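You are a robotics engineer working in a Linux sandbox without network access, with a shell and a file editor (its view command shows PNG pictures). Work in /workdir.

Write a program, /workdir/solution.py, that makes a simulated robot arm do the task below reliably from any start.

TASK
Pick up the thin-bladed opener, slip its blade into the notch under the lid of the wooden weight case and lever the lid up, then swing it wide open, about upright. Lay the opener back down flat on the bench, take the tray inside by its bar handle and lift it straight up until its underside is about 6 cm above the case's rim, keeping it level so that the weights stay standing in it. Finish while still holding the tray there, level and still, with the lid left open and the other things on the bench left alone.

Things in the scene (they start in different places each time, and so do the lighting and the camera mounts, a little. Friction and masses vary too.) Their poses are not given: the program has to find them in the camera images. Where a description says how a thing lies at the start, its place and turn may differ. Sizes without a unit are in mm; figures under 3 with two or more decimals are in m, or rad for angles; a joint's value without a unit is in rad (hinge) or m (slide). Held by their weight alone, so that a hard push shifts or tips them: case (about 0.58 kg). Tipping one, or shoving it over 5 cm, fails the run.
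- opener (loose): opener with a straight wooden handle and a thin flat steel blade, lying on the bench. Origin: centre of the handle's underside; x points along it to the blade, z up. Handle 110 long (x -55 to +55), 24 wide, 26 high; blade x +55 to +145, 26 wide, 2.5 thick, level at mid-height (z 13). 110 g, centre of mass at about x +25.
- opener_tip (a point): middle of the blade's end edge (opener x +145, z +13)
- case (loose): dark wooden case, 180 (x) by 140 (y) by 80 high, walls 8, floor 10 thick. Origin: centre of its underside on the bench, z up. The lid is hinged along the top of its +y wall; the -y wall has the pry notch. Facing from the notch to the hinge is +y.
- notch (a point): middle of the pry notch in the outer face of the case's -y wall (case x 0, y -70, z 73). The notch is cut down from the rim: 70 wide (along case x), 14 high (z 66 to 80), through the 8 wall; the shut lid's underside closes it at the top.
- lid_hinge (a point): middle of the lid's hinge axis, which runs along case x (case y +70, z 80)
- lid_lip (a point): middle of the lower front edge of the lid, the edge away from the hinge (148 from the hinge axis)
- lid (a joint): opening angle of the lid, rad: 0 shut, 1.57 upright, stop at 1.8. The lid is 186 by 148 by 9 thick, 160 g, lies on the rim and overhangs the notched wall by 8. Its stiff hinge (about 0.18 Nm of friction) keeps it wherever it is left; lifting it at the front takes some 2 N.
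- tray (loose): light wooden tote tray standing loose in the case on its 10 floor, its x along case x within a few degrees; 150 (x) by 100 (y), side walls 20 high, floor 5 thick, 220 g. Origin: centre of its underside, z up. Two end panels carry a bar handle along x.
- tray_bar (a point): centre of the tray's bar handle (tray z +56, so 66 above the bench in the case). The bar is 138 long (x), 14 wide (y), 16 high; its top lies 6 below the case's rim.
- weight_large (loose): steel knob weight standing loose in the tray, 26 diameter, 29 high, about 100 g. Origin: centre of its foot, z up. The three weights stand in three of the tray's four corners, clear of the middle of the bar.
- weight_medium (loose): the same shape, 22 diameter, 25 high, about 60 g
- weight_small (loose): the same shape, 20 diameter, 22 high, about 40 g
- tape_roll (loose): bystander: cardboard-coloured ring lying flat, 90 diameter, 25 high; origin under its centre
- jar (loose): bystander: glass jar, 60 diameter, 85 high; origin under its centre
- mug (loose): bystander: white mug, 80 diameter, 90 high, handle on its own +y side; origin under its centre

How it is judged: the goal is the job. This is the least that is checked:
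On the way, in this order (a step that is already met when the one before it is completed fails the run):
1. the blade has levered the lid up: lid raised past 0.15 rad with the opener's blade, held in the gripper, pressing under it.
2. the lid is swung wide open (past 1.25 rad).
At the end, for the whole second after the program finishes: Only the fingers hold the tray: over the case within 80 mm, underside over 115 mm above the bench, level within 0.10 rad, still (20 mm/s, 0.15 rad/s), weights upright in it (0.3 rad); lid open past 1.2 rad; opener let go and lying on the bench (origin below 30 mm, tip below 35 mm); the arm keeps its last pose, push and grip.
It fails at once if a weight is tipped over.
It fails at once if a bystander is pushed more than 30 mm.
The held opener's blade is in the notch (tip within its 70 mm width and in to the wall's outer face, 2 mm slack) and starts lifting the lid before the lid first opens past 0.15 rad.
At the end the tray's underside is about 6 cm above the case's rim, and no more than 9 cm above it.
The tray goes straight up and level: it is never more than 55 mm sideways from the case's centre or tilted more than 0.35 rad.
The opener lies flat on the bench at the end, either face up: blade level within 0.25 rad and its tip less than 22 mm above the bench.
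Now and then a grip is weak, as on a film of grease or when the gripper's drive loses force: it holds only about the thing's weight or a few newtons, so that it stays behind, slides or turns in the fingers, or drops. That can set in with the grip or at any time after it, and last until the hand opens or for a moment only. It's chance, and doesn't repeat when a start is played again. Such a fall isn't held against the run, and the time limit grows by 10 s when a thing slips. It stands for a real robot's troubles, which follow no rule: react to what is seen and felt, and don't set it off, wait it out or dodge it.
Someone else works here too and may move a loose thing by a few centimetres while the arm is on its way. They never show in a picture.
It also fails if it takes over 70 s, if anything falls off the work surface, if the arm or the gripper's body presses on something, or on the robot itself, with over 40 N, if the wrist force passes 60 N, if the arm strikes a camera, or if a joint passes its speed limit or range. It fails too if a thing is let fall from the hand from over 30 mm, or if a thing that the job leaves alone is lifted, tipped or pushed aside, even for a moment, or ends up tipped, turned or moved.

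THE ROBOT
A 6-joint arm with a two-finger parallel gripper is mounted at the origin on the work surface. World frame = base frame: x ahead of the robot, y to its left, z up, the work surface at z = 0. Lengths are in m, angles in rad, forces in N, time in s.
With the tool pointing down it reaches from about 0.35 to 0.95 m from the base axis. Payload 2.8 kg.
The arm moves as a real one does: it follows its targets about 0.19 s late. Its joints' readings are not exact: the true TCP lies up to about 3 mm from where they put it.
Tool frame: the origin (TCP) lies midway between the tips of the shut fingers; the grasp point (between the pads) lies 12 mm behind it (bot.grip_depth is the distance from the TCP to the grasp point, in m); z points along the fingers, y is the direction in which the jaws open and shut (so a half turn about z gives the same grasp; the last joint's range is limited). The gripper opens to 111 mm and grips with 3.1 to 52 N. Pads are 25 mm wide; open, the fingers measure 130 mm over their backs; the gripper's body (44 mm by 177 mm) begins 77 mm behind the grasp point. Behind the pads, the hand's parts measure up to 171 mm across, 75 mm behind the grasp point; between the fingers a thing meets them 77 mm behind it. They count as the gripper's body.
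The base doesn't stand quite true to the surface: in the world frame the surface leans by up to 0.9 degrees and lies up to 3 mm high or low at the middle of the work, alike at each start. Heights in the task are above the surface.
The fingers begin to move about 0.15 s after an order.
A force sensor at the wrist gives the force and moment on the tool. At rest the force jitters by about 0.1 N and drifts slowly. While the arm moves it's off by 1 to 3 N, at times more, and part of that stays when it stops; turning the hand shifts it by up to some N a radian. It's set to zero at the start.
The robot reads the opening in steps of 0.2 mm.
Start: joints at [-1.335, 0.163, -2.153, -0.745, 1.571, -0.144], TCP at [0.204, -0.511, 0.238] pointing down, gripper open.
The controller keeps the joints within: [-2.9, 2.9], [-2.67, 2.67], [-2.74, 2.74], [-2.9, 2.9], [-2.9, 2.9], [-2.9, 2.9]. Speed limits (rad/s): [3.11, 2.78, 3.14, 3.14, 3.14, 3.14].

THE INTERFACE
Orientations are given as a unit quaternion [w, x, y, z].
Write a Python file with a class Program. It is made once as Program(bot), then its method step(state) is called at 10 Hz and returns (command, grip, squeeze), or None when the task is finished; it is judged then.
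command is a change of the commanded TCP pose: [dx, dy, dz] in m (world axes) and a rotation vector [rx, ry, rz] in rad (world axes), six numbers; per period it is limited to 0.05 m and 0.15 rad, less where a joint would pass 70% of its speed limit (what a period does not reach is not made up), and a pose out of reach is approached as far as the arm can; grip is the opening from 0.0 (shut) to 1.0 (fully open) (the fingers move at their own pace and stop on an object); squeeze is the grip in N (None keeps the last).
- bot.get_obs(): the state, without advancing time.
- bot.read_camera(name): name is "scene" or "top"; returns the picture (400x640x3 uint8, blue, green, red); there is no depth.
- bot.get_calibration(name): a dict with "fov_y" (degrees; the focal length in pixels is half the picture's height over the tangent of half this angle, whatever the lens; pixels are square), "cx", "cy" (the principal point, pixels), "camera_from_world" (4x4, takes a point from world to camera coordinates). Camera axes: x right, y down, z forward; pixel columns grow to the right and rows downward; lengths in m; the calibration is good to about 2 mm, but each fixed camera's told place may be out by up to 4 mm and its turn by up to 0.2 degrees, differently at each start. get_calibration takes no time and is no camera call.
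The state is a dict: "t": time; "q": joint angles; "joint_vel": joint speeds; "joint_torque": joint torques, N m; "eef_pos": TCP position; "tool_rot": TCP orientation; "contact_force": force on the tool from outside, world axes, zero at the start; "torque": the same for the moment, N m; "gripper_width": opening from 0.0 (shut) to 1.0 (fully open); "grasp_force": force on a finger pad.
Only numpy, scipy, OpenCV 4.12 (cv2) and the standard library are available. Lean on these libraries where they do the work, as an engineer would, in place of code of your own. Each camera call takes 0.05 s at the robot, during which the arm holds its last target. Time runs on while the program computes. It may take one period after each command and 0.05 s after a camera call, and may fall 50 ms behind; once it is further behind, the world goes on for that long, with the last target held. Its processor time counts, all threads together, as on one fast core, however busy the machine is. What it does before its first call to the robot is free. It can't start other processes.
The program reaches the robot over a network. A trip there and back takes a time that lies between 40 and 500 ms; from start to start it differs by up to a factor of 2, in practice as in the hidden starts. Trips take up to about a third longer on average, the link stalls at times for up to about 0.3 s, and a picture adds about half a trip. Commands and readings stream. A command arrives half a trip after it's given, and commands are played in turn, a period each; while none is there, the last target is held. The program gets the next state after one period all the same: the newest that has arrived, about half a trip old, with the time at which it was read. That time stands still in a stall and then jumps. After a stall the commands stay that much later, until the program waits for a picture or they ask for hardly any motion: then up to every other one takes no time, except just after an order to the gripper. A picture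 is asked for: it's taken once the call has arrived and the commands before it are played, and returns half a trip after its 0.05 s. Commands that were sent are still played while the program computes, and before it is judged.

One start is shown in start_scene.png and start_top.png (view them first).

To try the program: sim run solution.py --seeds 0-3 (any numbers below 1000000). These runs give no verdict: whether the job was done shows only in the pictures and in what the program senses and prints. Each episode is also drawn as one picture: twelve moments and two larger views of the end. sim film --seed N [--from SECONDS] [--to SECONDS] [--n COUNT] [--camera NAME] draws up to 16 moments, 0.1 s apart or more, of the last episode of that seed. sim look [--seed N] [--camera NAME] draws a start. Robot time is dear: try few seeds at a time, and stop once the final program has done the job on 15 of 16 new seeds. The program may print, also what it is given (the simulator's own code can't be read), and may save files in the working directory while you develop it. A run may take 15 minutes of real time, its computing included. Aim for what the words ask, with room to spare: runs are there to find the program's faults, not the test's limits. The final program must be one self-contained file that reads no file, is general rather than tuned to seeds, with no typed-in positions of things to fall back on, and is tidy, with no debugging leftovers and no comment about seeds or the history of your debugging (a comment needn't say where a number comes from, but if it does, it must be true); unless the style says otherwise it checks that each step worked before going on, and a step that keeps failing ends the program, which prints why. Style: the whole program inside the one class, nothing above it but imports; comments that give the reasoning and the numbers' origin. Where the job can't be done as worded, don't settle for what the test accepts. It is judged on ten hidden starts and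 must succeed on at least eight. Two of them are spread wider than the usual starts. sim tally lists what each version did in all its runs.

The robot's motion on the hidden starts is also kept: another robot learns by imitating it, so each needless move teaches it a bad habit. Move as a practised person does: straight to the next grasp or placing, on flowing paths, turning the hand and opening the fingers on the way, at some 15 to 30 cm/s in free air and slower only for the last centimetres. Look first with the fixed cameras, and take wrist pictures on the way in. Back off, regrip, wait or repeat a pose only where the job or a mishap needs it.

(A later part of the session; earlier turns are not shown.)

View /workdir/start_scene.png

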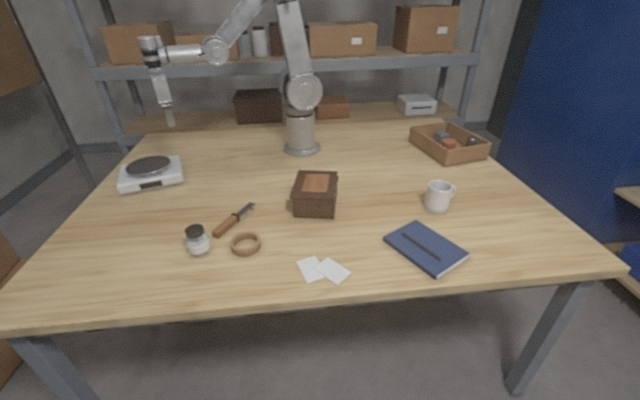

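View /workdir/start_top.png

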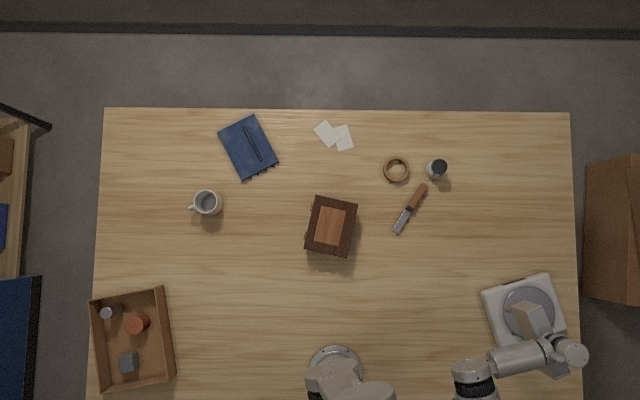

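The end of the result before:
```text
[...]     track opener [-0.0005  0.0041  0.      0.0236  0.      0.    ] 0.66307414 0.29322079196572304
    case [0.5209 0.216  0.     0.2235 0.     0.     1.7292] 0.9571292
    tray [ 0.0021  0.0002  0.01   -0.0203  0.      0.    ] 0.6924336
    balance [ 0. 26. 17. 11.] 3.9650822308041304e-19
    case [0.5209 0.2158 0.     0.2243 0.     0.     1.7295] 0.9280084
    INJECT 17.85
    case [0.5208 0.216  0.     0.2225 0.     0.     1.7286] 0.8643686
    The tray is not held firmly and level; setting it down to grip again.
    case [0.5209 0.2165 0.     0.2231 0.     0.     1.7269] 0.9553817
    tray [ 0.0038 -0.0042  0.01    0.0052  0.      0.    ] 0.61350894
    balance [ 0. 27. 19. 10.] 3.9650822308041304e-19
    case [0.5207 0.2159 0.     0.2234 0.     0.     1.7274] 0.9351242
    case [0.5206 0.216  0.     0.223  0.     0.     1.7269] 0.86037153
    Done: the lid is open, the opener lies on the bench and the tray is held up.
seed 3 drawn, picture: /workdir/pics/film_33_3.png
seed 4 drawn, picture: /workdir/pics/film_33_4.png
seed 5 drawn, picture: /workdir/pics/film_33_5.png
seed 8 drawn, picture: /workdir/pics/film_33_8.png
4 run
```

```bash
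cd /workdir; sim film --seed 4 --from 8.4 --to 14 --n 16; sim film --seed 5 --from 5 --to 12 --n 8; cd dev; python3 tab.py 4 7.5 11; python3 tab.py 3 7.8 10;  python3 tab.py 5 11 13.5; python3 t6.py 3,4,8 | grep -v hold; python3 shots.py 4; cp z2.png z.png; python3 shots.py 5
```

View /workdir/dev/z.png

View /workdir/dev/z2.png

```text
picture: /workdir/pics/part_0_4.png
picture: /workdir/pics/part_1_5.png
7.55 [  511.    47.    70. -1480.    -4.     3.] 80.0 [ 0.01  0.01 -0.01] [ 0.3  0.3 -0.9] 23.9 50.0 open_lid/move
7.65 [  510.    51.    73. -1480.    10.     4.] 82.0 [-0.48 -0.06 -0.02] [ 0.2  0.5 -3.8] 23.9 50.0 open_lid/move
7.75 [  510.    54.    78. -1476.    32.     3.] 84.0 [-0.47 -0.1  -0.01] [ 0.9 -0.3 -3.8] 23.9 50.0 open_lid/move
7.85 [  509.    55.    81. -1477.    60.     3.] 88.0 [-0.32 -0.1  -0.06] [ 1.   0.5 -3.4] 23.9 50.0 open_lid/move
7.95 [  508.    55.    82. -1479.    89.    -0.] 93.0 [-0.43 -0.13 -0.04] [ 0.4  1.8 -4. ] 23.9 50.0 open_lid/move
8.05 [  507.    56.    83. -1481.   124.    -4.] 105.0 [-0.58 -0.19 -0.08] [ 1.5 -0.8 -3.6] 23.9 50.0 open_lid/move
8.15 [  505.    59.    86. -1483.   159.    -7.] 117.0 [-0.66 -0.23 -0.11] [ 1.  -2.3 -3.4] 23.9 50.0 open_lid/move
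8.25 [  504.    62.    91. -1485.   182.   -10.] 128.0 [-0.68 -0.2  -0.1 ] [ 1.4 -0.3 -3.4] 23.9 50.0 open_lid/move
8.35 [  504.    64.   101. -1486.   191.    -9.] 138.0 [-0.75 -0.06  0.02] [-0.1  0.2 -4.1] 23.9 50.0 open_lid/move
8.45 [  504.    69.   113. -1490.   194.    -7.] 147.0 [-0.76 -0.03  0.08] [-1.7 -1.  -3.1] 23.9 50.0 open_lid/move
8.55 [  504.    77.   124. -1490.   195.    -5.] 154.0 [-0.77 -0.01  0.11] [-1.8 -1.5 -4. ] 23.9 50.0 open_lid/move
8.65 [  504.    86.   135. -1490.   195.    -4.] 161.0 [-0.77  0.02  0.1 ] [ 0.3 -2.3 -3.2] 23.9 50.0 open_lid/move
8.75 [  504.    98.   144. -1489.   196.    -3.] 165.0 [-0.4  -0.06  0.01] [ 0.4 -0.3 -2.6] 24.1 50.0 open_lid/move
8.85 [  503.   111.   153. -1486.   196.    -1.] 168.0 [-0.33 -0.04  0.  ] [-0.2  0.6 -1.5] 24.1 50.0 open_lid/move
8.95 [  503.   124.   159. -1484.   196.    -0.] 170.0 [-0.3  -0.05 -0.  ] [ 1.9  0.8 -1.2] 24.1 50.0 open_lid/move
9.05 [  501.   138.   164. -1482.   196.    -0.] 170.0 [-0.31 -0.04 -0.01] [-1.  -0.1 -0.2] 24.1 50.0 open_lid/move
9.15 [  500.   152.   168. -1482.   195.    -0.] 168.0 [-0.28 -0.03 -0.01] [ 0.8 -0.6  0.5] 24.1 50.0 open_lid/move
9.25 [  499.   166.   170. -1482.   195.     0.] 168.0 [-0.29 -0.04 -0.01] [ 1.3 -1.2 -2. ] 24.1 50.0 open_lid/move
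9.35 [  497.   179.   172. -1481.   196.    -0.] 168.0 [-0.26 -0.04  0.  ] [0.4 0.3 0.6] 24.1 50.0 open_lid/wait
9.45 [  497.   189.   171. -1480.   196.     1.] 170.0 [-0.83 -0.09 -0.01] [ 0.8 -3.6  1.9] 24.1 50.0 put_opener_down/lay_opener/move
9.86 [  496.   195.   168. -1483.   196.    -2.] 178.0 [-0.76  0.14  0.05] [-0.3 -4.   0.8] 24.1 50.0 put_opener_down/lay_opener/move
9.96 [  496.   196.   168. -1483.   196.    -2.] 191.0 [-0.75  0.33  0.09] [-1.7 -4.1 -0.1] 24.1 50.0 put_opener_down/lay_opener/move
10.06 [  496.   196.   169. -1479.   196.    -3.] 206.0 [-0.35 -0.22 -0.05] [ 0.9 -0.4 -3. ] 24.1 50.0 put_opener_down/lay_opener/move
10.16 [  495.   191.   175. -1476.   196.    -8.] 215.0 [-0.13 -0.01 -0.  ] [-0.6  0.6 -2.1] 24.1 50.0 put_opener_down/lay_opener/move
10.26 [  497.   183.   187. -1473.   196.    -5.] 217.0 [-0.25 -0.04  0.  ] [ 0.9  1.1 -1.8] 24.1 50.0 put_opener_down/lay_opener/move
10.36 [  498.   172.   201. -1457.   195.     0.] 215.0 [-0.21 -0.04 -0.  ] [ 0.6  0.9 -3.3] 24.1 50.0 put_opener_down/lay_opener/move
10.46 [  499.   160.   212. -1418.   185.     6.] 214.0 [-0.12 -0.04 -0.01] [-0.  -0.3 -0.9] 24.1 50.0 put_opener_down/lay_opener/move
10.56 [  497.   147.   216. -1352.   168.     8.] 213.0 [-0.12 -0.05  0.01] [ 1.3 -0.8 -1.7] 24.1 50.0 put_opener_down/lay_opener/move
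10.66 [  495.   134.   216. -1264.   146.     8.] 212.0 [-0.11 -0.04 -0.01] [-0.7 -0.1 -1.2] 24.1 50.0 put_opener_down/lay_opener/move
10.76 [  495.   121.   218. -1167.   120.    13.] 211.0 [-0.1  -0.04  0.  ] [ 0.5 -1.1 -2.5] 24.1 50.0 put_opener_down/lay_opener/move
10.86 [  494.   108.   218. -1066.    94.    14.] 207.0 [-0.06 -0.07 -0.02] [ 0.5  0.6 -1.2] 24.1 50.0 put_opener_down/lay_opener/move
10.96 [ 489.   95.  214. -964.   74.    7.] 196.0 [-0.03 -0.03 -0.  ] [ 1.4 -0.1 -0.8] 24.1 50.0 put_opener_down/lay_opener/move
7.88 [  582.  -229.    67. -1602.    -2.    -2.] 67.0 [ 0.01 -0.01 -0.  ] [-0.  -0.7 -0.2] 23.9 50.0 open_lid/move
7.98 [  582.  -222.    67. -1602.    -3.    -1.] 67.0 [-0.01 -0.03 -0.  ] [-0.8 -0.4 -1. ] 23.9 50.0 open_lid/move
8.08 [  582.  -216.    67. -1602.    -3.    -1.] 67.0 [0.02 0.   0.  ] [ 0.6  0.  -1.2] 23.9 50.0 open_lid/move
8.18 [  583.  -209.    67. -1603.    -3.    -1.] 67.0 [-0.  0.  0.] [-0.2 -1.3 -1.5] 23.9 50.0 open_lid/move
8.28 [  583.  -203.    67. -1603.    -3.    -1.] 73.0 [ 0.  0. -0.] [-0.4  0.2 -0.7] 23.9 50.0 open_lid/move
8.38 [  583.  -196.    67. -1603.    -3.    -1.] 77.0 [ 0.   -0.    0.01] [-0.5 -0.9 -0.1] 24.1 50.0 open_lid/move
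8.48 [  583.  -192.    68. -1601.    -3.    -0.] 79.0 [0.02 0.03 0.01] [-0.1 -0.1 -2. ] 24.1 50.0 open_lid/move
8.58 [  584.  -188.    73. -1601.     9.     3.] 81.0 [-0.08 -0.02 -0.  ] [ 0.7 -0.5 -1.4] 24.1 50.0 open_lid/move
8.68 [  583.  -183.    75. -1598.    33.    -1.] 83.0 [-0.05 -0.02 -0.01] [ 0.6  0.1 -1. ] 24.1 50.0 open_lid/move
8.78 [  582.  -182.    78. -1597.    61.    -3.] 87.0 [-0.06  0.01  0.02] [-0.7  0.3 -2. ] 24.1 50.0 open_lid/move
8.88 [  583.  -183.    81. -1600.    89.    -2.] 81.0 [-0.11 -0.    0.01] [ 0.  -1.1 -2.1] 24.1 50.0 open_lid/move
8.98 [  583.  -182.    83. -1601.   123.    -2.] 81.0 [-0.16 -0.01 -0.  ] [ 1.6 -1.1 -2.3] 24.1 50.0 open_lid/wait
9.08 [  583.  -182.    85. -1602.   134.    -1.] 81.0 [-0.   -0.09 -0.02] [ 0.9  1.9 -1.1] 24.1 50.0 put_opener_down/lay_opener/move
9.50 [  583.  -184.    82. -1601.    89.    -1.] 83.0 [-0.08 -0.02  0.  ] [ 0.2 -0.7 -0.9] 24.1 50.0 put_opener_down/lay_opener/move
9.60 [  583.  -184.    82. -1600.    88.    -1.] 86.0 [-0.07 -0.   -0.  ] [-0.2 -0.3 -1.1] 24.1 50.0 put_opener_down/lay_opener/move
9.70 [  583.  -184.    82. -1596.    88.    -1.] 94.0 [-0.01 -0.03  0.01] [-0.   0.5 -1.2] 24.1 50.0 put_opener_down/lay_opener/move
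9.80 [  582.  -191.    82. -1592.    89.    -3.] 106.0 [0.01 0.01 0.  ] [-0.7  1.5 -1. ] 24.1 50.0 put_opener_down/lay_opener/move
9.90 [  581.  -205.    84. -1594.    90.    -7.] 120.0 [-0.08 -0.02 -0.02] [ 0.5 -0.8 -0.4] 24.1 50.0 put_opener_down/lay_opener/move
11.07 [ 533. -143.  120. -268.    3.    1.] 70.0 [ 0.02 -0.06  0.01] [1.7 1.8 1.3] 70.1 0.0 pick_opener/move
11.18 [ 542. -134.  107. -237.    1.    0.] 60.0 [-0.   -0.03  0.  ] [ 0.8  1.  -0.2] 70.1 0.0 pick_opener/move
11.28 [ 546. -129.   91. -222.    3.    1.] 57.0 [ 0.01 -0.03  0.01] [-0.4  1.6 -1.4] 70.1 0.0 pick_opener/move
11.38 [ 546. -127.   74. -217.    7.    1.] 54.0 [ 0.   -0.01  0.01] [-0.4  0.6 -1.2] 70.1 0.0 pick_opener/move
11.70 [ 550. -128.   59. -215.   -0.    0.] 44.0 [ 0.01 -0.   -0.01] [ 0.  -0.1  0.7] 70.1 0.0 pick_opener/move
11.80 [ 551. -128.   59. -215.   -4.   -1.] 30.0 [0.   0.03 0.03] [-0.8 -0.7  0.3] 70.1 0.0 pick_opener/move
11.90 [ 552. -129.   56. -215.   -7.   -1.] 22.0 [ 0.01  0.01 -0.01] [-0.  -1.3  0.6] 70.1 0.0 pick_opener/move
12.00 [ 552. -129.   47. -215.   -7.   -1.] 16.0 [-0.01 -0.02 -0.01] [ 0.5 -0.7  0.4] 70.1 0.0 pick_opener/move
12.10 [ 551. -128.   34. -215.   -1.   -0.] 10.0 [-0.02 -0.01 -0.01] [0.9 0.7 0.5] 70.1 0.0 pick_opener/move
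12.20 [ 549. -128.   23. -215.    3.    1.] 7.0 [ 0.03 -0.   -0.01] [ 0.7 -0.7  0.7] 70.1 0.0 pick_opener/move
12.30 [ 550. -128.   16. -215.    2.    0.] 7.0 [-0.    0.03  0.02] [-0.8  0.5  0. ] 70.1 0.0 pick_opener/close
12.40 [ 550. -128.   12. -215.   -0.    0.] 7.0 [-0.03 -0.01 -0.  ] [ 0.5 -0.6  0.8] 70.1 0.0 pick_opener/close
12.50 [ 550. -128.    9. -215.   -0.    0.] 7.0 [ 0.   -0.01 -0.01] [ 0.2 -0.2 -0.1] 69.9 0.0 pick_opener/close
12.60 [ 550. -128.    8. -215.   -1.   -0.] 7.0 [-0.    0.01  0.02] [-0.1 -0.2  0. ] 61.5 0.0 pick_opener/close
12.70 [ 551. -128.    8. -214.   -2.   -0.] 7.0 [-0.01  0.    0.01] [-0.  -0.3  0.2] 49.7 0.0 pick_opener/close
12.80 [ 551. -128.    8. -214.   -3.   -0.] 7.0 [-0.01 -0.    0.02] [ 0.1 -0.4  0.2] 37.4 0.0 pick_opener/close
12.90 [ 551. -128.    8. -214.   -3.   -0.] 7.0 [ 0.07 -0.03 -0.07] [-0.1  0.2 -0.2] 25.9 49.9 put_opener_down/wait
13.00 [ 551. -128.    8. -214.   -3.   -0.] 7.0 [0.02 0.01 0.  ] [-0.  -0.3 -0. ] 25.9 49.9 put_opener_down/wait
13.10 [ 551. -128.    8. -215.   -3.   -0.] 7.0 [ 0.12  0.17 -0.06] [-1.2  0.7  5.4] 25.9 16.3 pick_opener/move
13.43 [ 551. -128.    8. -214.   -2.   -0.] 7.0 [-0.04 -0.01  0.  ] [ 0.1 -0.5 -0. ] 49.7 0.0 pick_opener/close
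3 True [0.85 0.88 0.88 0.9  0.92 0.94 0.96 0.98 1.   0.99 1.   0.96 0.9  0.88 0.85 0.82 0.82 0.8  0.78] [-2.5  0.  -2.5  0.  40.   0. ] 0.016
4 True [0.74 0.75 0.78 0.8  0.81 0.84 0.87 0.91 0.96 0.99 1.   0.94 0.85 0.88 0.85 0.84 0.77 0.72 0.7 ] [-2.5  5.  -0.   0.  40.   0. ] 0.022
8 True [0.6  0.63 0.63 0.67 0.75 0.81 0.88 0.94 0.97 1.   1.   0.97 0.88 0.82 0.79 0.77 0.7  0.65 0.62] [ 2.5  0.  -0.   0.  40.   0. ] 0.02
8 True [0.63 0.64 0.67 0.75 0.82 0.87 0.88 0.92 0.99 1.   0.98 0.89 0.82 0.79 0.75 0.67 0.62 0.59 0.6 ] [ 2.5  0.  -0.   0.  -0.   0. ] 0.02
```

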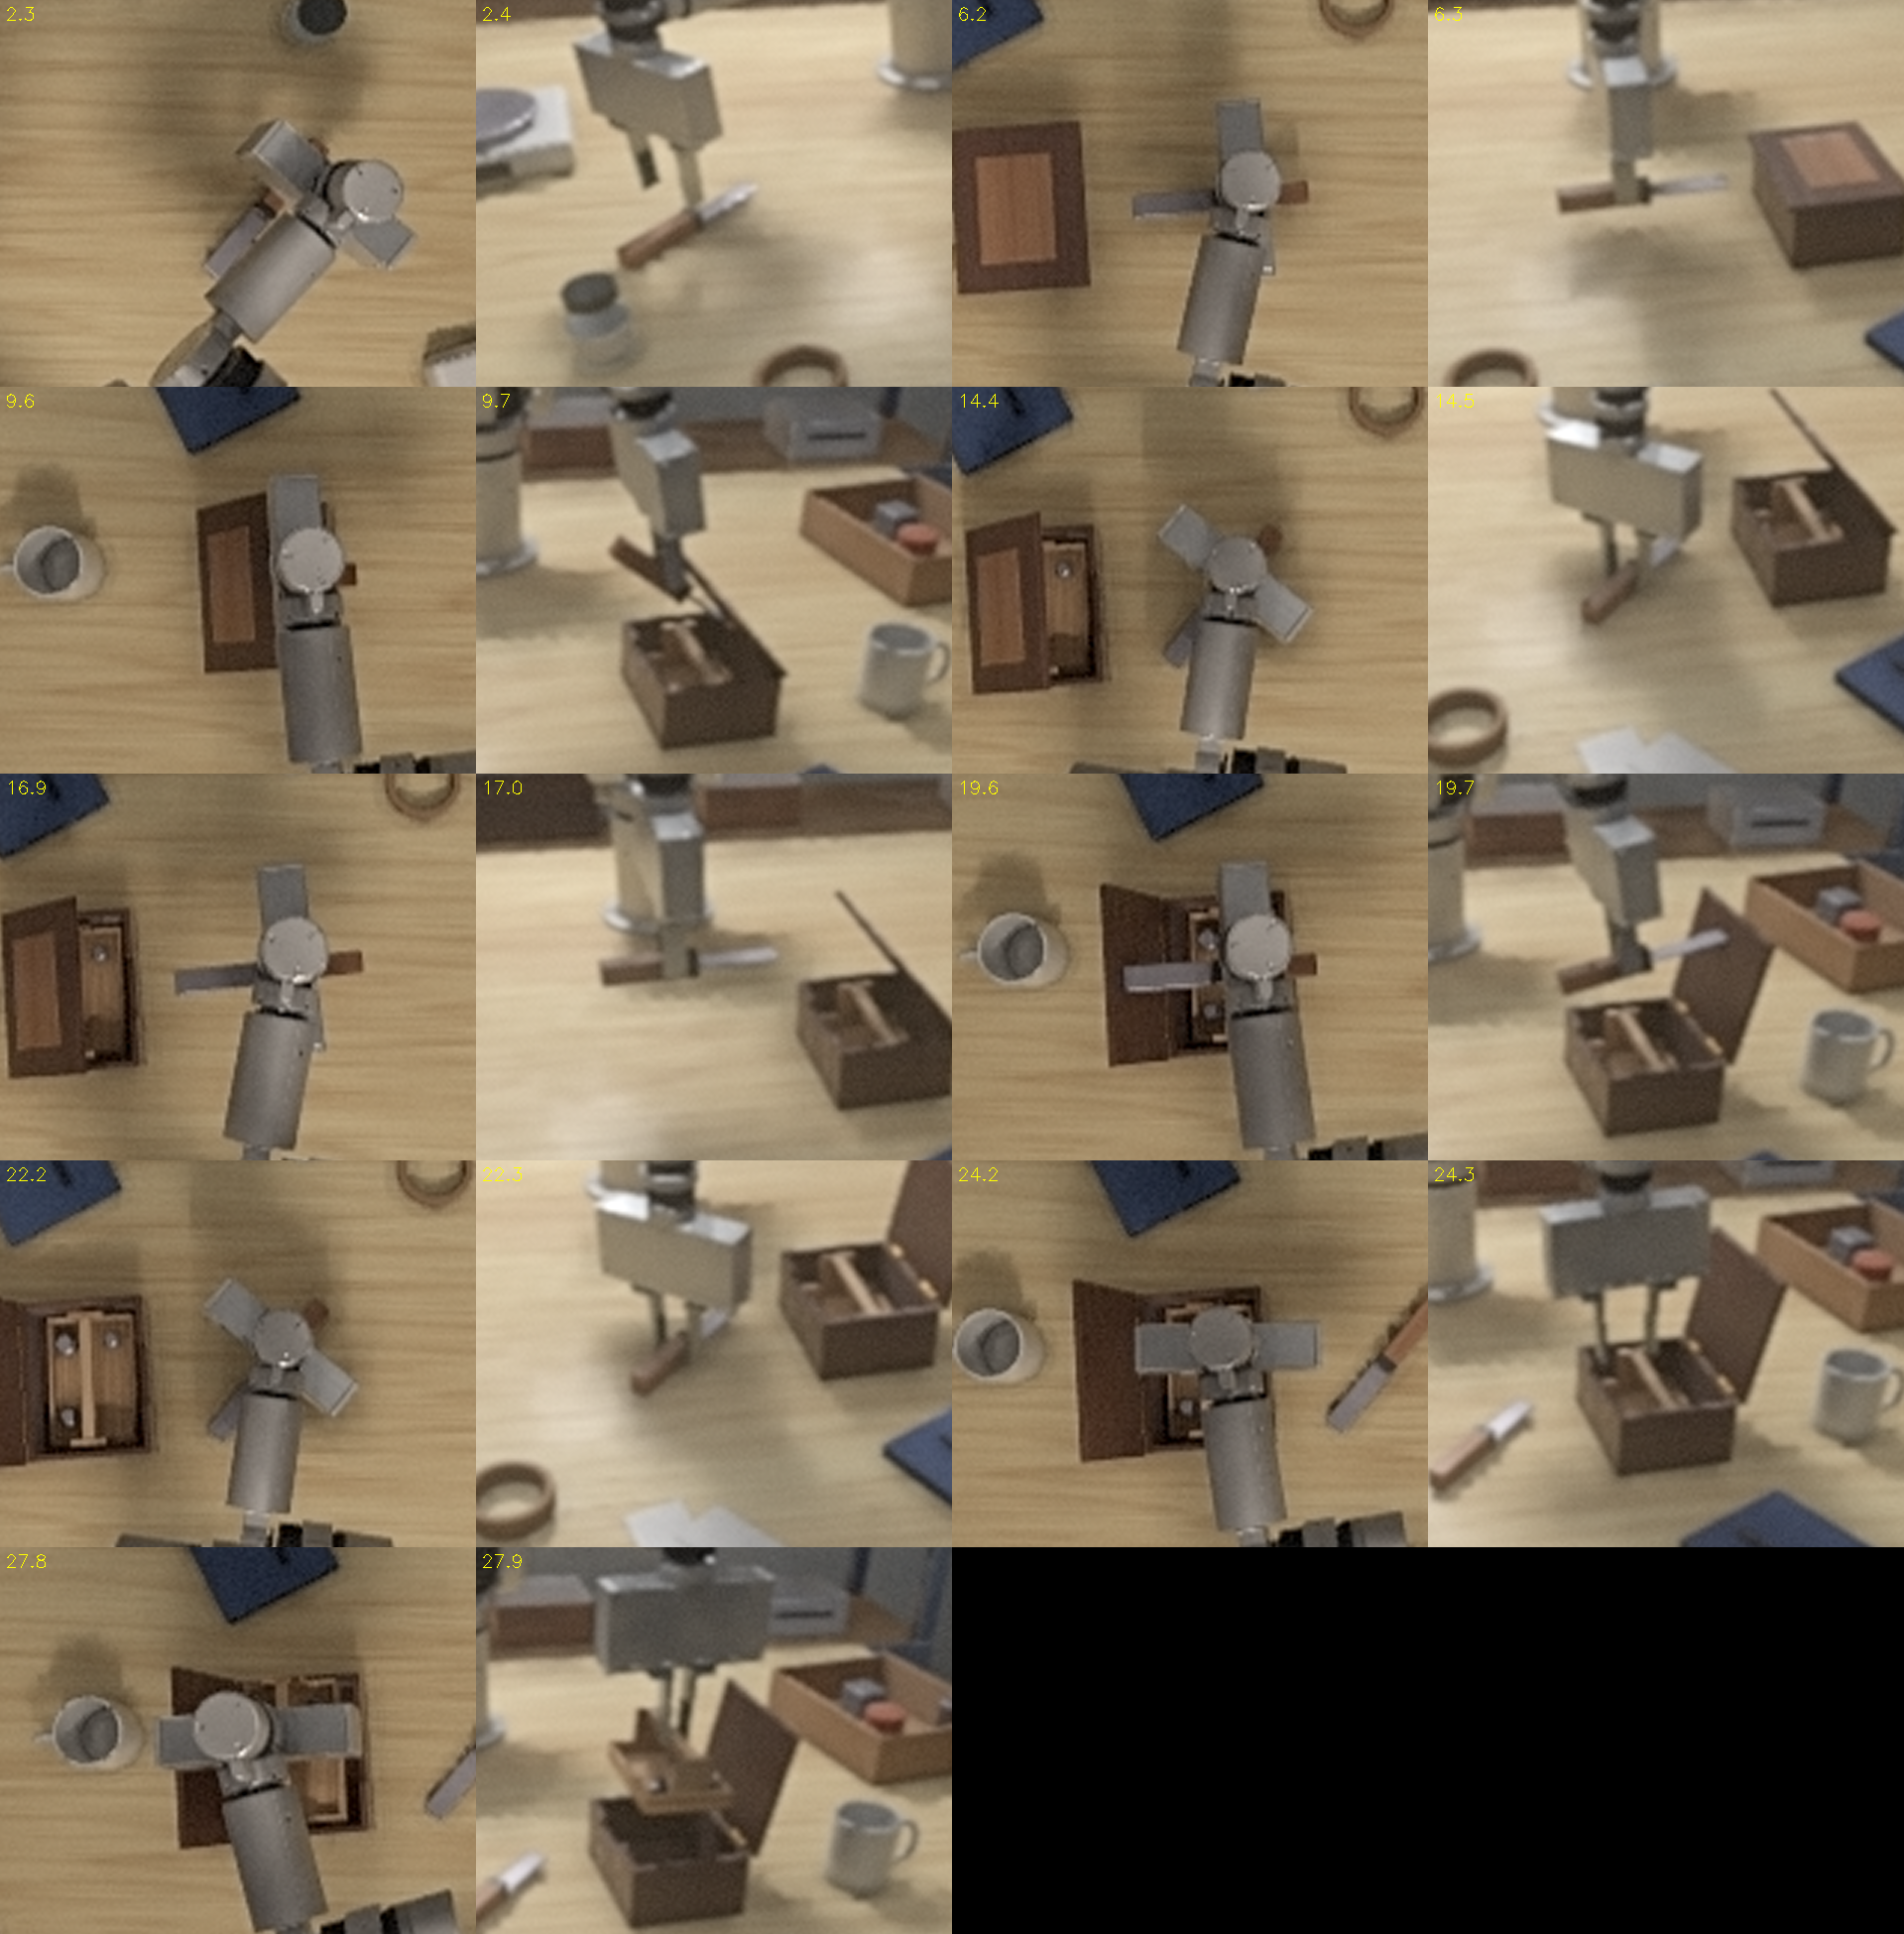

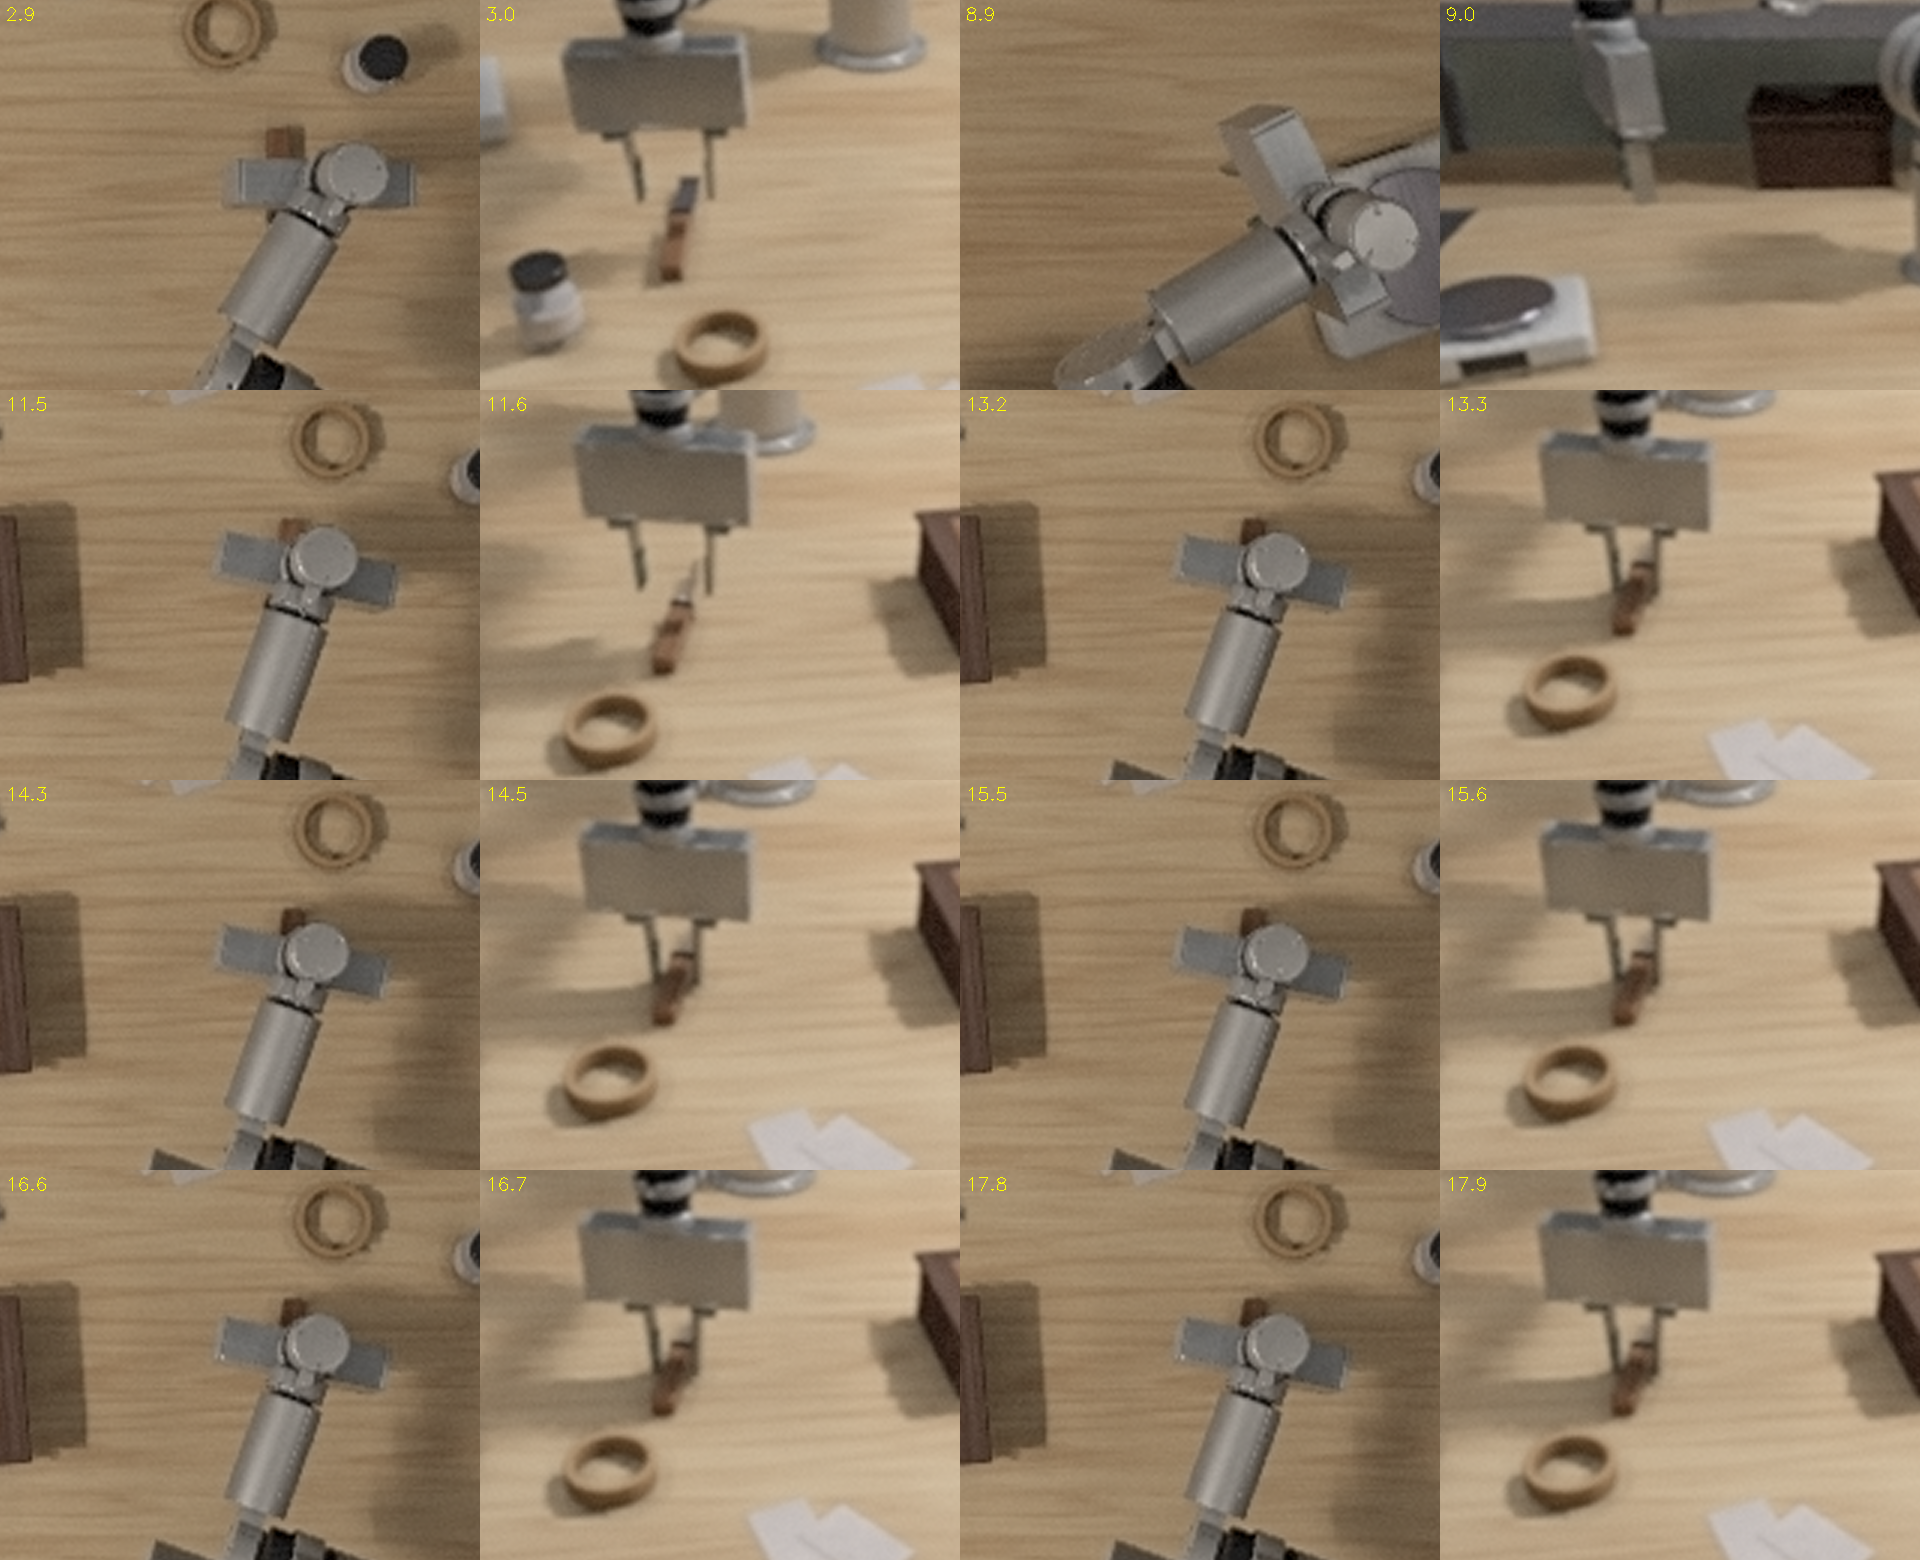

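```bash
cd /workdir/dev; python3 - <<'E'
from ed import *
between("    def job(self):","    def search_for_tray",'''    def job(self):
        self.survey(self.see())
        # Any mishap with the opener has the same cure: get it flat on the bench and grip it afresh.
        for _ in range(6):
            firm = yield from self.pick_opener()
            if self.on_edge():
                yield from self.roll_opener_flat()
                continue
            if firm and self.case[6] < self.LID_ENOUGH:
                yield from self.open_lid()
            flat = yield from self.put_opener_down()
            if flat and self.case[6] >= self.LID_ENOUGH:
                break
        else:
            raise self.Failed("six tries have not left the lid open and the opener flat on the bench")
        for _ in range(4):
            if (yield from self.lift_tray()):
                print("Done: the lid is open, the opener lies on the bench and the tray is held up.")
                return
        raise self.Failed("four tries have not left the tray firm and level in the fingers")

    def pick_opener(self):
        """Grasp the handle from above. True if it is held firmly."""
        self.opening = 0.070
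        grasp = self.handle_grasp()
        astride = np.linalg.norm(self.apply(np.linalg.inv(self.frame(grasp)), self.target[:3])[1:]) < 0.012
        legs = [(grasp, self.SLOW, 0)]
        if not astride:
            # Look again from just above the handle: it may have been moved in the meantime.
            yield from self.move(*self.hop(grasp + 0.05 * self.UP, max(0.115, grasp[2] + 0.06)))
            if not self.track_opener(self.see()):
                yield from self.search_for_opener()
                return False
            before, grasp = grasp, self.handle_grasp()
            legs = [(grasp + 0.02 * self.UP, 0.15, 0.005), (grasp, self.SLOW, 0)]
            if np.linalg.norm((grasp - before)[:2]) > 0.01:
                legs.insert(0, (grasp + 0.042 * self.UP, 0.15, 0.012))
        if not (yield from self.move(*legs, guard=self.bump_guard())):
            print("The fingers met something on the way to the handle.")
            yield from self.search_for_opener()
            return False
        yield from self.close(self.FIRM)
        # The jaws centre and align the handle, which leaves only its height, tilt and place along them.
        offset = self.pose_of(np.linalg.inv(self.frame(self.opener)) @ self.frame(self.hand_pose()))
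        self.hold = self.frame([offset[0], 0, offset[2], np.pi * round(offset[3] / np.pi), offset[4], 0])
        yield from self.draw_blade_out()
        return self.gripping(0.024)

    def open_lid(self):
        """Work the lid with the blade, then look at how far it has come and how the opener sits."""
        trouble = yield from self.pry()
        if trouble:
            print(trouble)
        if self.holding():
            yield from self.wait(0.1)
            views = self.see()
            self.track_case(views)
            self.track_hold(views)
            yield from self.draw_blade_out()

    def pry(self):
        """Slip the blade under the lid, lever it up and swing it open. Returns what went wrong, if anything."""
        # The tip stops 42 mm short of the lid's lip for a last look, clear even of a moved case.
        outside = [-0.120, self.under_lid()[1]]
        legs = self.carry(self.blade_at(outside, 0, self.pry_skew(outside)))
        if not (yield from self.move(*legs, guard=lambda: not self.gripping(0.024))):
            return "The grip on the opener has given way."
        yield from self.wait(0.1)
        views = self.see()
        self.track_case(views)
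        if not self.track_hold(views):
            return "The opener has slipped in the fingers."

        lid, inside, skew, rest = self.case[6], self.under_lid(), self.pry_skew(outside), self.state["torque"]
        legs = ((self.blade_at([inside[0] - 0.045, inside[1]], 0, skew), 0.15, 0.01),
                (self.blade_at(inside, 0, skew), self.SLOW, 0))
        # 0.35 Nm at the wrist is about 1.5 N on the tip, too little to push the case away.
        blocked = lambda: np.linalg.norm(self.state["torque"] - rest) > 0.35 or not self.gripping(0.024)
        if not (yield from self.move(*legs, guard=blocked, stop=False)):
            return "The blade did not slip in freely."

        # The tip follows the lid's own arc, so it does not slide and the case is not dragged. At
        # first the blade tilts up by 0.2 rad, as a lever, while the handle stays low.
        arc = [(self.blade_at(self.on_lid(angle), min(0.2, 0.6 * (angle - lid)), skew * max(0, 1 - angle / 1.5)),
                0.07 if angle < lid + 0.3 else 0.14, 0.005) for angle in np.linspace(lid + 0.03, self.LID_GOAL, 18)]
        swung = yield from self.move(*arc, guard=self.lid_guard(rest, lid))
        self.lid_at_most = min(1.8, max(lid, self.tip_angle(self.target)) + 0.25)
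        return None if swung else "The blade lost the lid."

    def lid_guard(self, rest, start):
        """Trips when the wrist stops feeling the lid on the blade, or feels far too much.

        Logged moments about the hinge's direction, with 0.02 Nm of noise: 0.3 Nm as the lid lifts,
        0.7 Nm at half swing, 0.5 Nm at 1.3 rad. Tilting the loaded hand adds 0.4 Nm per rad.
        """
        hinge, loads, light = self.frame(self.case)[:3, 0], [0.0], [False]

        def guard():
            hand = self.hand_pose()
            loads.append((rest - self.state["torque"]) @ hinge - 0.4 * abs(hand[4]))
            peak = np.minimum(loads[1:], loads[:-1]).max()
            light.append(start + 0.08 < self.tip_angle(hand) < 1.35 and loads[-1] < max(0.1, 0.45 * peak))
            return all(light[-2:]) or loads[-1] > 1.6 or not self.gripping(0.024)
        return guard

    def draw_blade_out(self):
        """If the blade is under a lid that is not yet upright, draw it out along its own line."""
        opener = np.linalg.inv(self.frame(self.case)) @ self.held(self.target)
        tip, blade = self.apply(opener, self.TIP), opener[:3, 0]
        under = abs(tip[0]) < 0.1 and -0.095 < tip[1] < 0.08 and self.tip_angle(self.target) < self.case[6] + 0.08
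        if self.holding() and under and self.case[6] < 1.4:
            back = -self.frame(self.case)[:3, :3] @ (blade * [1, 1, blade[2] < 0])  # never downwards
            length = min((tip[1] + 0.1) / max(blade[1], 0.1), 0.12)
            yield from self.move((self.target + np.r_[back * length, 0, 0, 0], 0.15, 0))

    def put_opener_down(self):
        """Lay the opener on the bench, or find it if it has left the fingers. True if it lies flat."""
        if self.opening > 0:
            return False
        if self.holding() and self.target[2] > 0.012:
            yield from self.lay_opener()
        if self.holding():
            self.opener = self.pose_of(self.held(self.target)) * [1, 1, 0, 1, 0, 0]
            self.opening = 0.050
            yield from self.wait(0.2)
            views = self.see()  # while the fingers open
            if self.track_opener(views):
                self.track_case(views)
                self.track_tray(views)
                return True
        print("The opener has got away.")
        self.opening = 0.070
        yield from self.search_for_opener()
        return False

    def lay_opener(self):
        """Carry the held opener to a free spot and lower it onto the bench."""
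        yaw = np.pi * round(self.pose_of(self.hold)[3] / np.pi)
        hold = self.frame([*self.HANDLE_GRIP, yaw, 0, 0])
        place = self.free_spot(hold)
        # If the opener has turned in the fingers, its low end lands first; the hand then goes down
        # on an arc about that end, which turns it flat again.
        tilt = self.pose_of(self.frame([0, 0, 0, yaw, 0, 0]) @ np.linalg.inv(self.hold))[4]
        arm = 0.123 if tilt > 0 else -0.077  # from the fingers to the tip, or to the handle's end
        landing = [self.hand_at(place @ self.frame([arm * (1 - np.cos(a)), 0, arm * np.sin(a), 0, 0, 0]) @ hold)
                   + 0.001 * self.UP for a in (np.linspace(tilt, 0, 6) if abs(tilt) > 0.15 else [0])]
        legs = self.carry(landing[0] + 0.018 * self.UP)
        if (yield from self.move(*legs, guard=lambda: not self.holding(), stop=False)):
            self.squeeze = self.SOFT
            yield from self.move(*[(pose, self.SLOW if len(landing) == 1 else 0.1, 0.005) for pose in landing[:-1]],
                                 (landing[-1], self.SLOW, 0))
            self.hold = hold

    def roll_opener_flat(self):
        """Turn over an opener that has fallen onto its side.

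        The hand cannot lie down next to the bench, but the handle tips by itself beyond 0.83 rad
        (26 mm by 24 mm). Held by the upright blade, it can be rolled that far about its lower edge.
        """
        print("The opener lies on its side.")
        if self.target[2] > 0.012 or self.leaning_room(self.held(self.target)).max() < 0.04:
            yield from self.lay_opener()
        opener = self.frame(self.pose_of(self.held(self.target)) * [1, 1, 0, 1, 0, 0])
        side = (-1, 1)[np.argmax(self.leaning_room(opener))]
        yaw = np.pi * round(self.pose_of(self.hold)[3] / np.pi)

        def rolled(angle, away=0.0, up=0.0):
            edge = opener @ self.frame([0, side * (0.013 + away), up, 0, 0, -side * angle])
            return self.hand_at(edge @ self.frame([0.078, -side * 0.013, 0.015, yaw, 0, 0]))
        yield from self.release()
        yield from self.move((rolled(0), 0.12, 0))
        yield from self.close(self.FIRM)
        yield from self.move(*[(rolled(angle, 0, 0.0015), 0.15, 0.005) for angle in np.linspace(0.11, 0.88, 8)])
        self.opening = 0.012
        yield from self.wait(0.4)
        # Leaving sideways, the upper finger nudges the blade on over.
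        yield from self.move((rolled(0.88, 0.035, 0.0015), self.SLOW, 0.005), (rolled(0.7, 0.045, 0.04), 0.2, 0.02),
                             (rolled(0, 0, 0.06), 0.25, 0))
        self.opener = self.pose_of(opener @ self.frame([0, side * 0.025, 0, 0, 0, 0]))

    def search_for_opener(self):
        """Lift the arm out of the cameras' way and look for the opener wherever it has come to rest."""
        homeward = (self.home - self.target)[:2]
        aside = np.r_[self.target[:2] + homeward * 0.25 / max(0.25, np.linalg.norm(homeward)), 0.2, self.target[3], 0, 0]
        yield from self.move(*self.hop(aside, 0.14))
        views = self.see()
        self.track_case(views)
        self.find_opener(views)

    def lift_tray(self):
        """Grasp the bar and lift the tray. True if it then hangs firm and level in the fingers."""
        self.opening = 0.050
        grasp = self.bar_grasp()
        legs = [(grasp, self.SLOW, 0)]
        if np.linalg.norm((grasp - self.target)[:2]) > 0.02:
            # Come in from the front, below the lid's top edge, and look again 30 mm short of the bar.
            before = self.frame(self.case)
            front = grasp + np.r_[-0.03 * before[:3, 1], 0, 0, 0] + 0.05 * self.UP
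            yield from self.move(*self.hop(front, front[2] + 0.005))
            self.track_case(self.see())
            self.tray = self.pose_of(self.frame(self.case) @ np.linalg.inv(before) @ self.frame(self.tray))
            grasp = self.bar_grasp()
            legs = [(grasp + 0.035 * self.UP, 0.15, 0.02), (grasp, self.SLOW, 0)]
        if not (yield from self.move(*legs, guard=self.bump_guard())):
            print("The hand met something on the way to the bar.")
            yield from self.search_for_tray()
            return False
        # Tighten by stages, so that the leaning jaws do not jerk the tray.
        yield from self.close(self.SOFT)
        self.squeeze = 20.0
        yield self.target
        yield from self.close(self.FIRM)
        if not self.gripping(0.014):
            print("The grip on the bar is not sound.")
            yield from self.release()
            return False
        offset = self.pose_of(np.linalg.inv(self.frame(self.tray)) @ self.frame(self.hand_pose()))
        self.hold = self.frame([offset[0], 0, offset[2], 0, 0, 0])

        # The lid leans away, so after 40 mm there is room for the hand to stand upright.
        upright = grasp * [1, 1, 1, 1, 0, 0]
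        legs = (upright + 0.04 * self.UP, 0.08, 0.01), (upright + self.TRAY_LIFT * self.UP, 0.14, 0)
        if (yield from self.move(*legs, guard=lambda: not self.gripping(0.014))):
            yield from self.wait(0.2)
            views = self.see()
            self.track_case(views)
            if self.case[6] < 1.3:
                raise self.Failed("the lid has not stayed open")
            if self.track_held_tray(views) and self.gripping(0.014):
                return True

        risen = self.target[2] - grasp[2]
        if self.width() < 0.011:
            print("The tray has slipped out of the fingers.")
        else:
            print("The tray is not held firmly and level; setting it down to grip again.")
            # A tilted tray hangs off to one side: centre it over the case until it is below the rim.
            hanging = self.pose_of(self.held(self.target))
            centred = upright + np.r_[self.tray[:2] - hanging[:2], 0, 0, 0, 0] * (abs(hanging[4]) > 0.05)
            legs = [(centred + height * self.UP, 0.12, 0.01) for height in (0.11, 0.06) if height < risen]
            if risen > 0.03:
                yield from self.move(*legs, (grasp + 0.025 * self.UP, 0.08, 0), stop=False)
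            self.squeeze = 1.5 * self.SOFT
            yield from self.move((grasp + 0.001 * self.UP, 0.04, 0), guard=self.bump_guard())
        yield from self.release()
        if risen > 0.05:
            yield from self.search_for_tray()
        return False

''')
rep('''    def blade_at(''','''    def under_lid(self):
        """Where the tip comes in: 7 mm under the lid, which with the lid shut is mid-notch."""
        angle = max(0, self.case[6] - 0.08)  # a part-open lid's angle is measured to within this
        return self.on_lid(angle) + [0, 0.00125] - 0.007 * np.array([np.sin(angle), np.cos(angle)])

    def held(self, hand):
        """Frame of the held thing for a hand pose, or for an array of them."""
        return self.frame(hand) @ np.linalg.inv(self.hold)

    def tip_angle(self, hand):
        """The lid angle at which the lid would rest on the held opener's tip."""
        tip = self.apply(np.linalg.inv(self.frame(self.case)) @ self.held(hand), self.TIP) - self.HINGE
        return np.arctan2(tip[2], -tip[1])

    def blade_at(''')
rep("self.frame([self.blade_at(tip, 0, skew) for skew in skews]) @ np.linalg.inv(self.hold)","self.held([self.blade_at(tip, 0, skew) for skew in skews])")
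between("    def hop(","        ends = self.apply",'''    def leaning_room(self, opener):
        """Clearance for a hand that leans over to the opener's right, and to its left."""
        rooms = []
        for side in (-1, 1):
            frames = opener @ self.frame(self.grid([0.04], side * np.arange(0.05, 0.26, 0.04), [0], [0], [0], [0]))
            room = min(self.room(self.clutter, frames[:4]).min(), self.room(self.tall, frames).min(),
                       self.room_to_case(frames).min())
            # Leaning towards the base would bring the forearm down to the bench.
            inward = -side * opener[:2, 1] @ opener[:2, 3] / np.linalg.norm(opener[:2, 3])
            rooms.append(min(room, 0.1) if inward < 0.6 else -1)
        return np.array(rooms)

    def hop(self, goal, height):
        """Legs of a rounded path to the goal that keeps the TCP at least at the given height between."""
        legs = []
        if np.linalg.norm((goal - self.target)[:2]) > 0.08 or self.target[2] < 0.04:
            for end in (self.target, goal):
                if end[2] < height - 0.01:
                    legs.append((end + (height - end[2]) * self.UP, self.FAST, 0.6 * (height - end[2])))
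        return legs + [(goal, 0.2 if legs and goal[2] < height - 0.01 else self.FAST, 0)]

    def carry(self, goal):
        """Legs that take the held opener to the goal: low if the way is clear, else over everything."""
        frames = self.held(np.linspace(self.target, goal, 15))
''')
rep("else 0.105), start)","else 0.105))")
rep("        if np.linalg.norm((goal - self.target)[:2]) > 0.08 or self.target[2] < 0.04:\n            for end in (self.target, goal):\n                if end[2] < height - 0.01:\n                    legs.append((end + (height - end[2]) * self.UP, self.FAST, 0.6 * (height - end[2])))\n",
"        for end in (self.target, goal):\n            if end[2] < height - 0.01:\n                legs.append((end + (height - end[2]) * self.UP, self.FAST, 0.6 * (height - end[2])))\n")
rep("max(0.115, grasp[2] + 0.06)))","max(0.115, grasp[2] + 0.06) if far else 0))")
rep("            # Look again from just above","            far = np.linalg.norm((grasp - self.target)[:2]) > 0.08 or self.target[2] < 0.04\n            # Look again from just above")
between("    def track_case(","        shifts = np.arange(-0.06, 0.061, 0.0075)",'''    def track_case(self, views):
        """Update the case's pose, allowing for a shift of some cm, and the lid angle if it can have changed."""
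        def agreement(lid):
            boxes = self.case_boxes(np.r_[self.case[:6], lid])
            return sum(np.sum(edge.weight - 0.6) for view in views for edge in self.edges(view, boxes, (), 1.5))
        if self.lid_at_most > 0 and self.case[6] < self.LID_ENOUGH:
            self.case[6] = max(np.arange(0, self.lid_at_most, 0.08), key=agreement)
''')
rep("        lid_free = len(lids) or self.case[6] > 0\n","")
rep("0.1 * bool(lid_free)])","0.1 * (self.lid_at_most > 0)])")
rep("self.case[6] *= self.case[6] > 0.03","self.case[6] = max(self.case[6], 0)")
rep("        self.hold = None ","        self.lid_at_most = 0.0  # bound on the lid angle, from how far the blade has gone\n        self.hold = None ")
rep("    pace = 0\n\n","")
rep("        self.opening, self.squeeze = self.JAW, self.FIRM\n","        self.pace = 0.0  # the speed at which the last move ended\n        self.opening, self.squeeze = self.JAW, self.FIRM\n")
between("    def close(","    def release",'''    def close(self, squeeze):
        """Shut the jaws and wait until the pads feel the grip, or meet, or it is plain that neither will be."""
        self.opening, self.squeeze = 0.0, squeeze
        for _ in range(12):
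            yield self.target
            if self.state["grasp_force"] > 0.7 * squeeze or self.width() < 0.001:
                return

''')
rep("self.frame(views[-1].hand) @ np.linalg.inv(self.hold) @ pad\n        placed","self.held(views[-1].hand) @ pad\n        placed")
rep("self.frame(views[-1].hand) @ np.linalg.inv(self.hold) @ pad","self.held(views[-1].hand) @ pad")
save()
E
cat > t8.py <<'E'
from off import *
for s in map(int,sys.argv[1].split(',')):
    for p,vs,a,b in replay(s):
        if a and 'lift_tray' not in a[4]:
            p.case[6]=0;p.lid_at_most=1.8;print(s,round(a[1]['t'],1),b[6]['case'][6].round(2),end=' ');p.track_case(vs)
E
python3 t8.py 3,4,5,6
```

```text
3 2.8 0.0 case [ 0.5888 -0.0135  0.     -0.0311  0.      0.      0.003 ] 0.74877584
3 6.9 0.0 case [ 0.5889 -0.0134  0.     -0.0315  0.      0.      0.0039] 0.7190123
3 9.0 0.5 case [ 0.5886 -0.0134  0.     -0.0312  0.      0.      0.0012] 0.7306919
3 12.2 0.0 case [ 0.5888 -0.0134  0.     -0.0312  0.      0.      0.0031] 0.6847402
3 14.6 0.0 case [ 0.5888 -0.0134  0.     -0.0321  0.      0.      0.0025] 0.71143264
3 18.0 1.73 case [ 0.5891 -0.0132  0.     -0.0362  0.      0.      1.7294] 0.88403183
3 20.6 1.75 case [ 0.5892 -0.0136  0.     -0.0292  0.      0.      1.748 ] 0.7761827
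4 2.1 0.0 case [0.4941 0.2225 0.     0.0914 0.     0.     0.0065] 0.88564247
4 5.8 0.0 case [0.494  0.2223 0.     0.089  0.     0.     0.0003] 0.8835173
4 9.3 0.86 case [0.493  0.2317 0.     0.1019 0.     0.     0.8592] 0.93067527
4 14.2 0.85 case [0.4932 0.2338 0.     0.0986 0.     0.     0.8458] 0.8752055
4 16.6 0.85 case [0.493  0.2338 0.     0.0975 0.     0.     0.8489] 0.9130552
4 19.4 1.73 case [0.4932 0.2341 0.     0.0889 0.     0.     1.7348] 0.89372
4 22.0 1.76 case [0.4938 0.2341 0.     0.0947 0.     0.     1.7617] 0.85989404
5 2.7 0.0 case [0.5292 0.2439 0.     0.0743 0.     0.     0.0044] 0.9847182
5 8.6 0.06 case [0.5293 0.244  0.     0.0752 0.     0.     0.0046] 0.98573023
5 11.3 0.06 case [0.5293 0.244  0.     0.0753 0.     0.     0.0055] 0.98832375
5 13.0 0.0 case [0.5292 0.244  0.     0.0744 0.     0.     0.0045] 0.9898305
5 14.1 0.0 case [0.5292 0.2439 0.     0.0745 0.     0.     0.0042] 0.9880915
5 15.3 0.0 case [0.5292 0.2439 0.     0.0734 0.     0.     0.0048] 0.98977864
5 16.4 0.0 case [0.5293 0.244  0.     0.0736 0.     0.     0.0035] 0.9886813
5 17.6 0.0 case [0.5293 0.2439 0.     0.0742 0.     0.     0.0036] 0.9871198
6 2.8 0.0 case [ 0.519  -0.0257  0.     -0.2371  0.      0.      0.005 ] 0.5612697
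6 6.8 0.0 case [ 0.5191 -0.0256  0.     -0.2386  0.      0.      0.0065] 0.5789524
6 10.1 1.66 case [ 0.5196 -0.0257  0.     -0.2316  0.      0.      1.6586] 0.78364366
6 12.8 1.68 case [ 0.5206 -0.0256  0.     -0.2392  0.      0.      1.6802] 0.7221889
```

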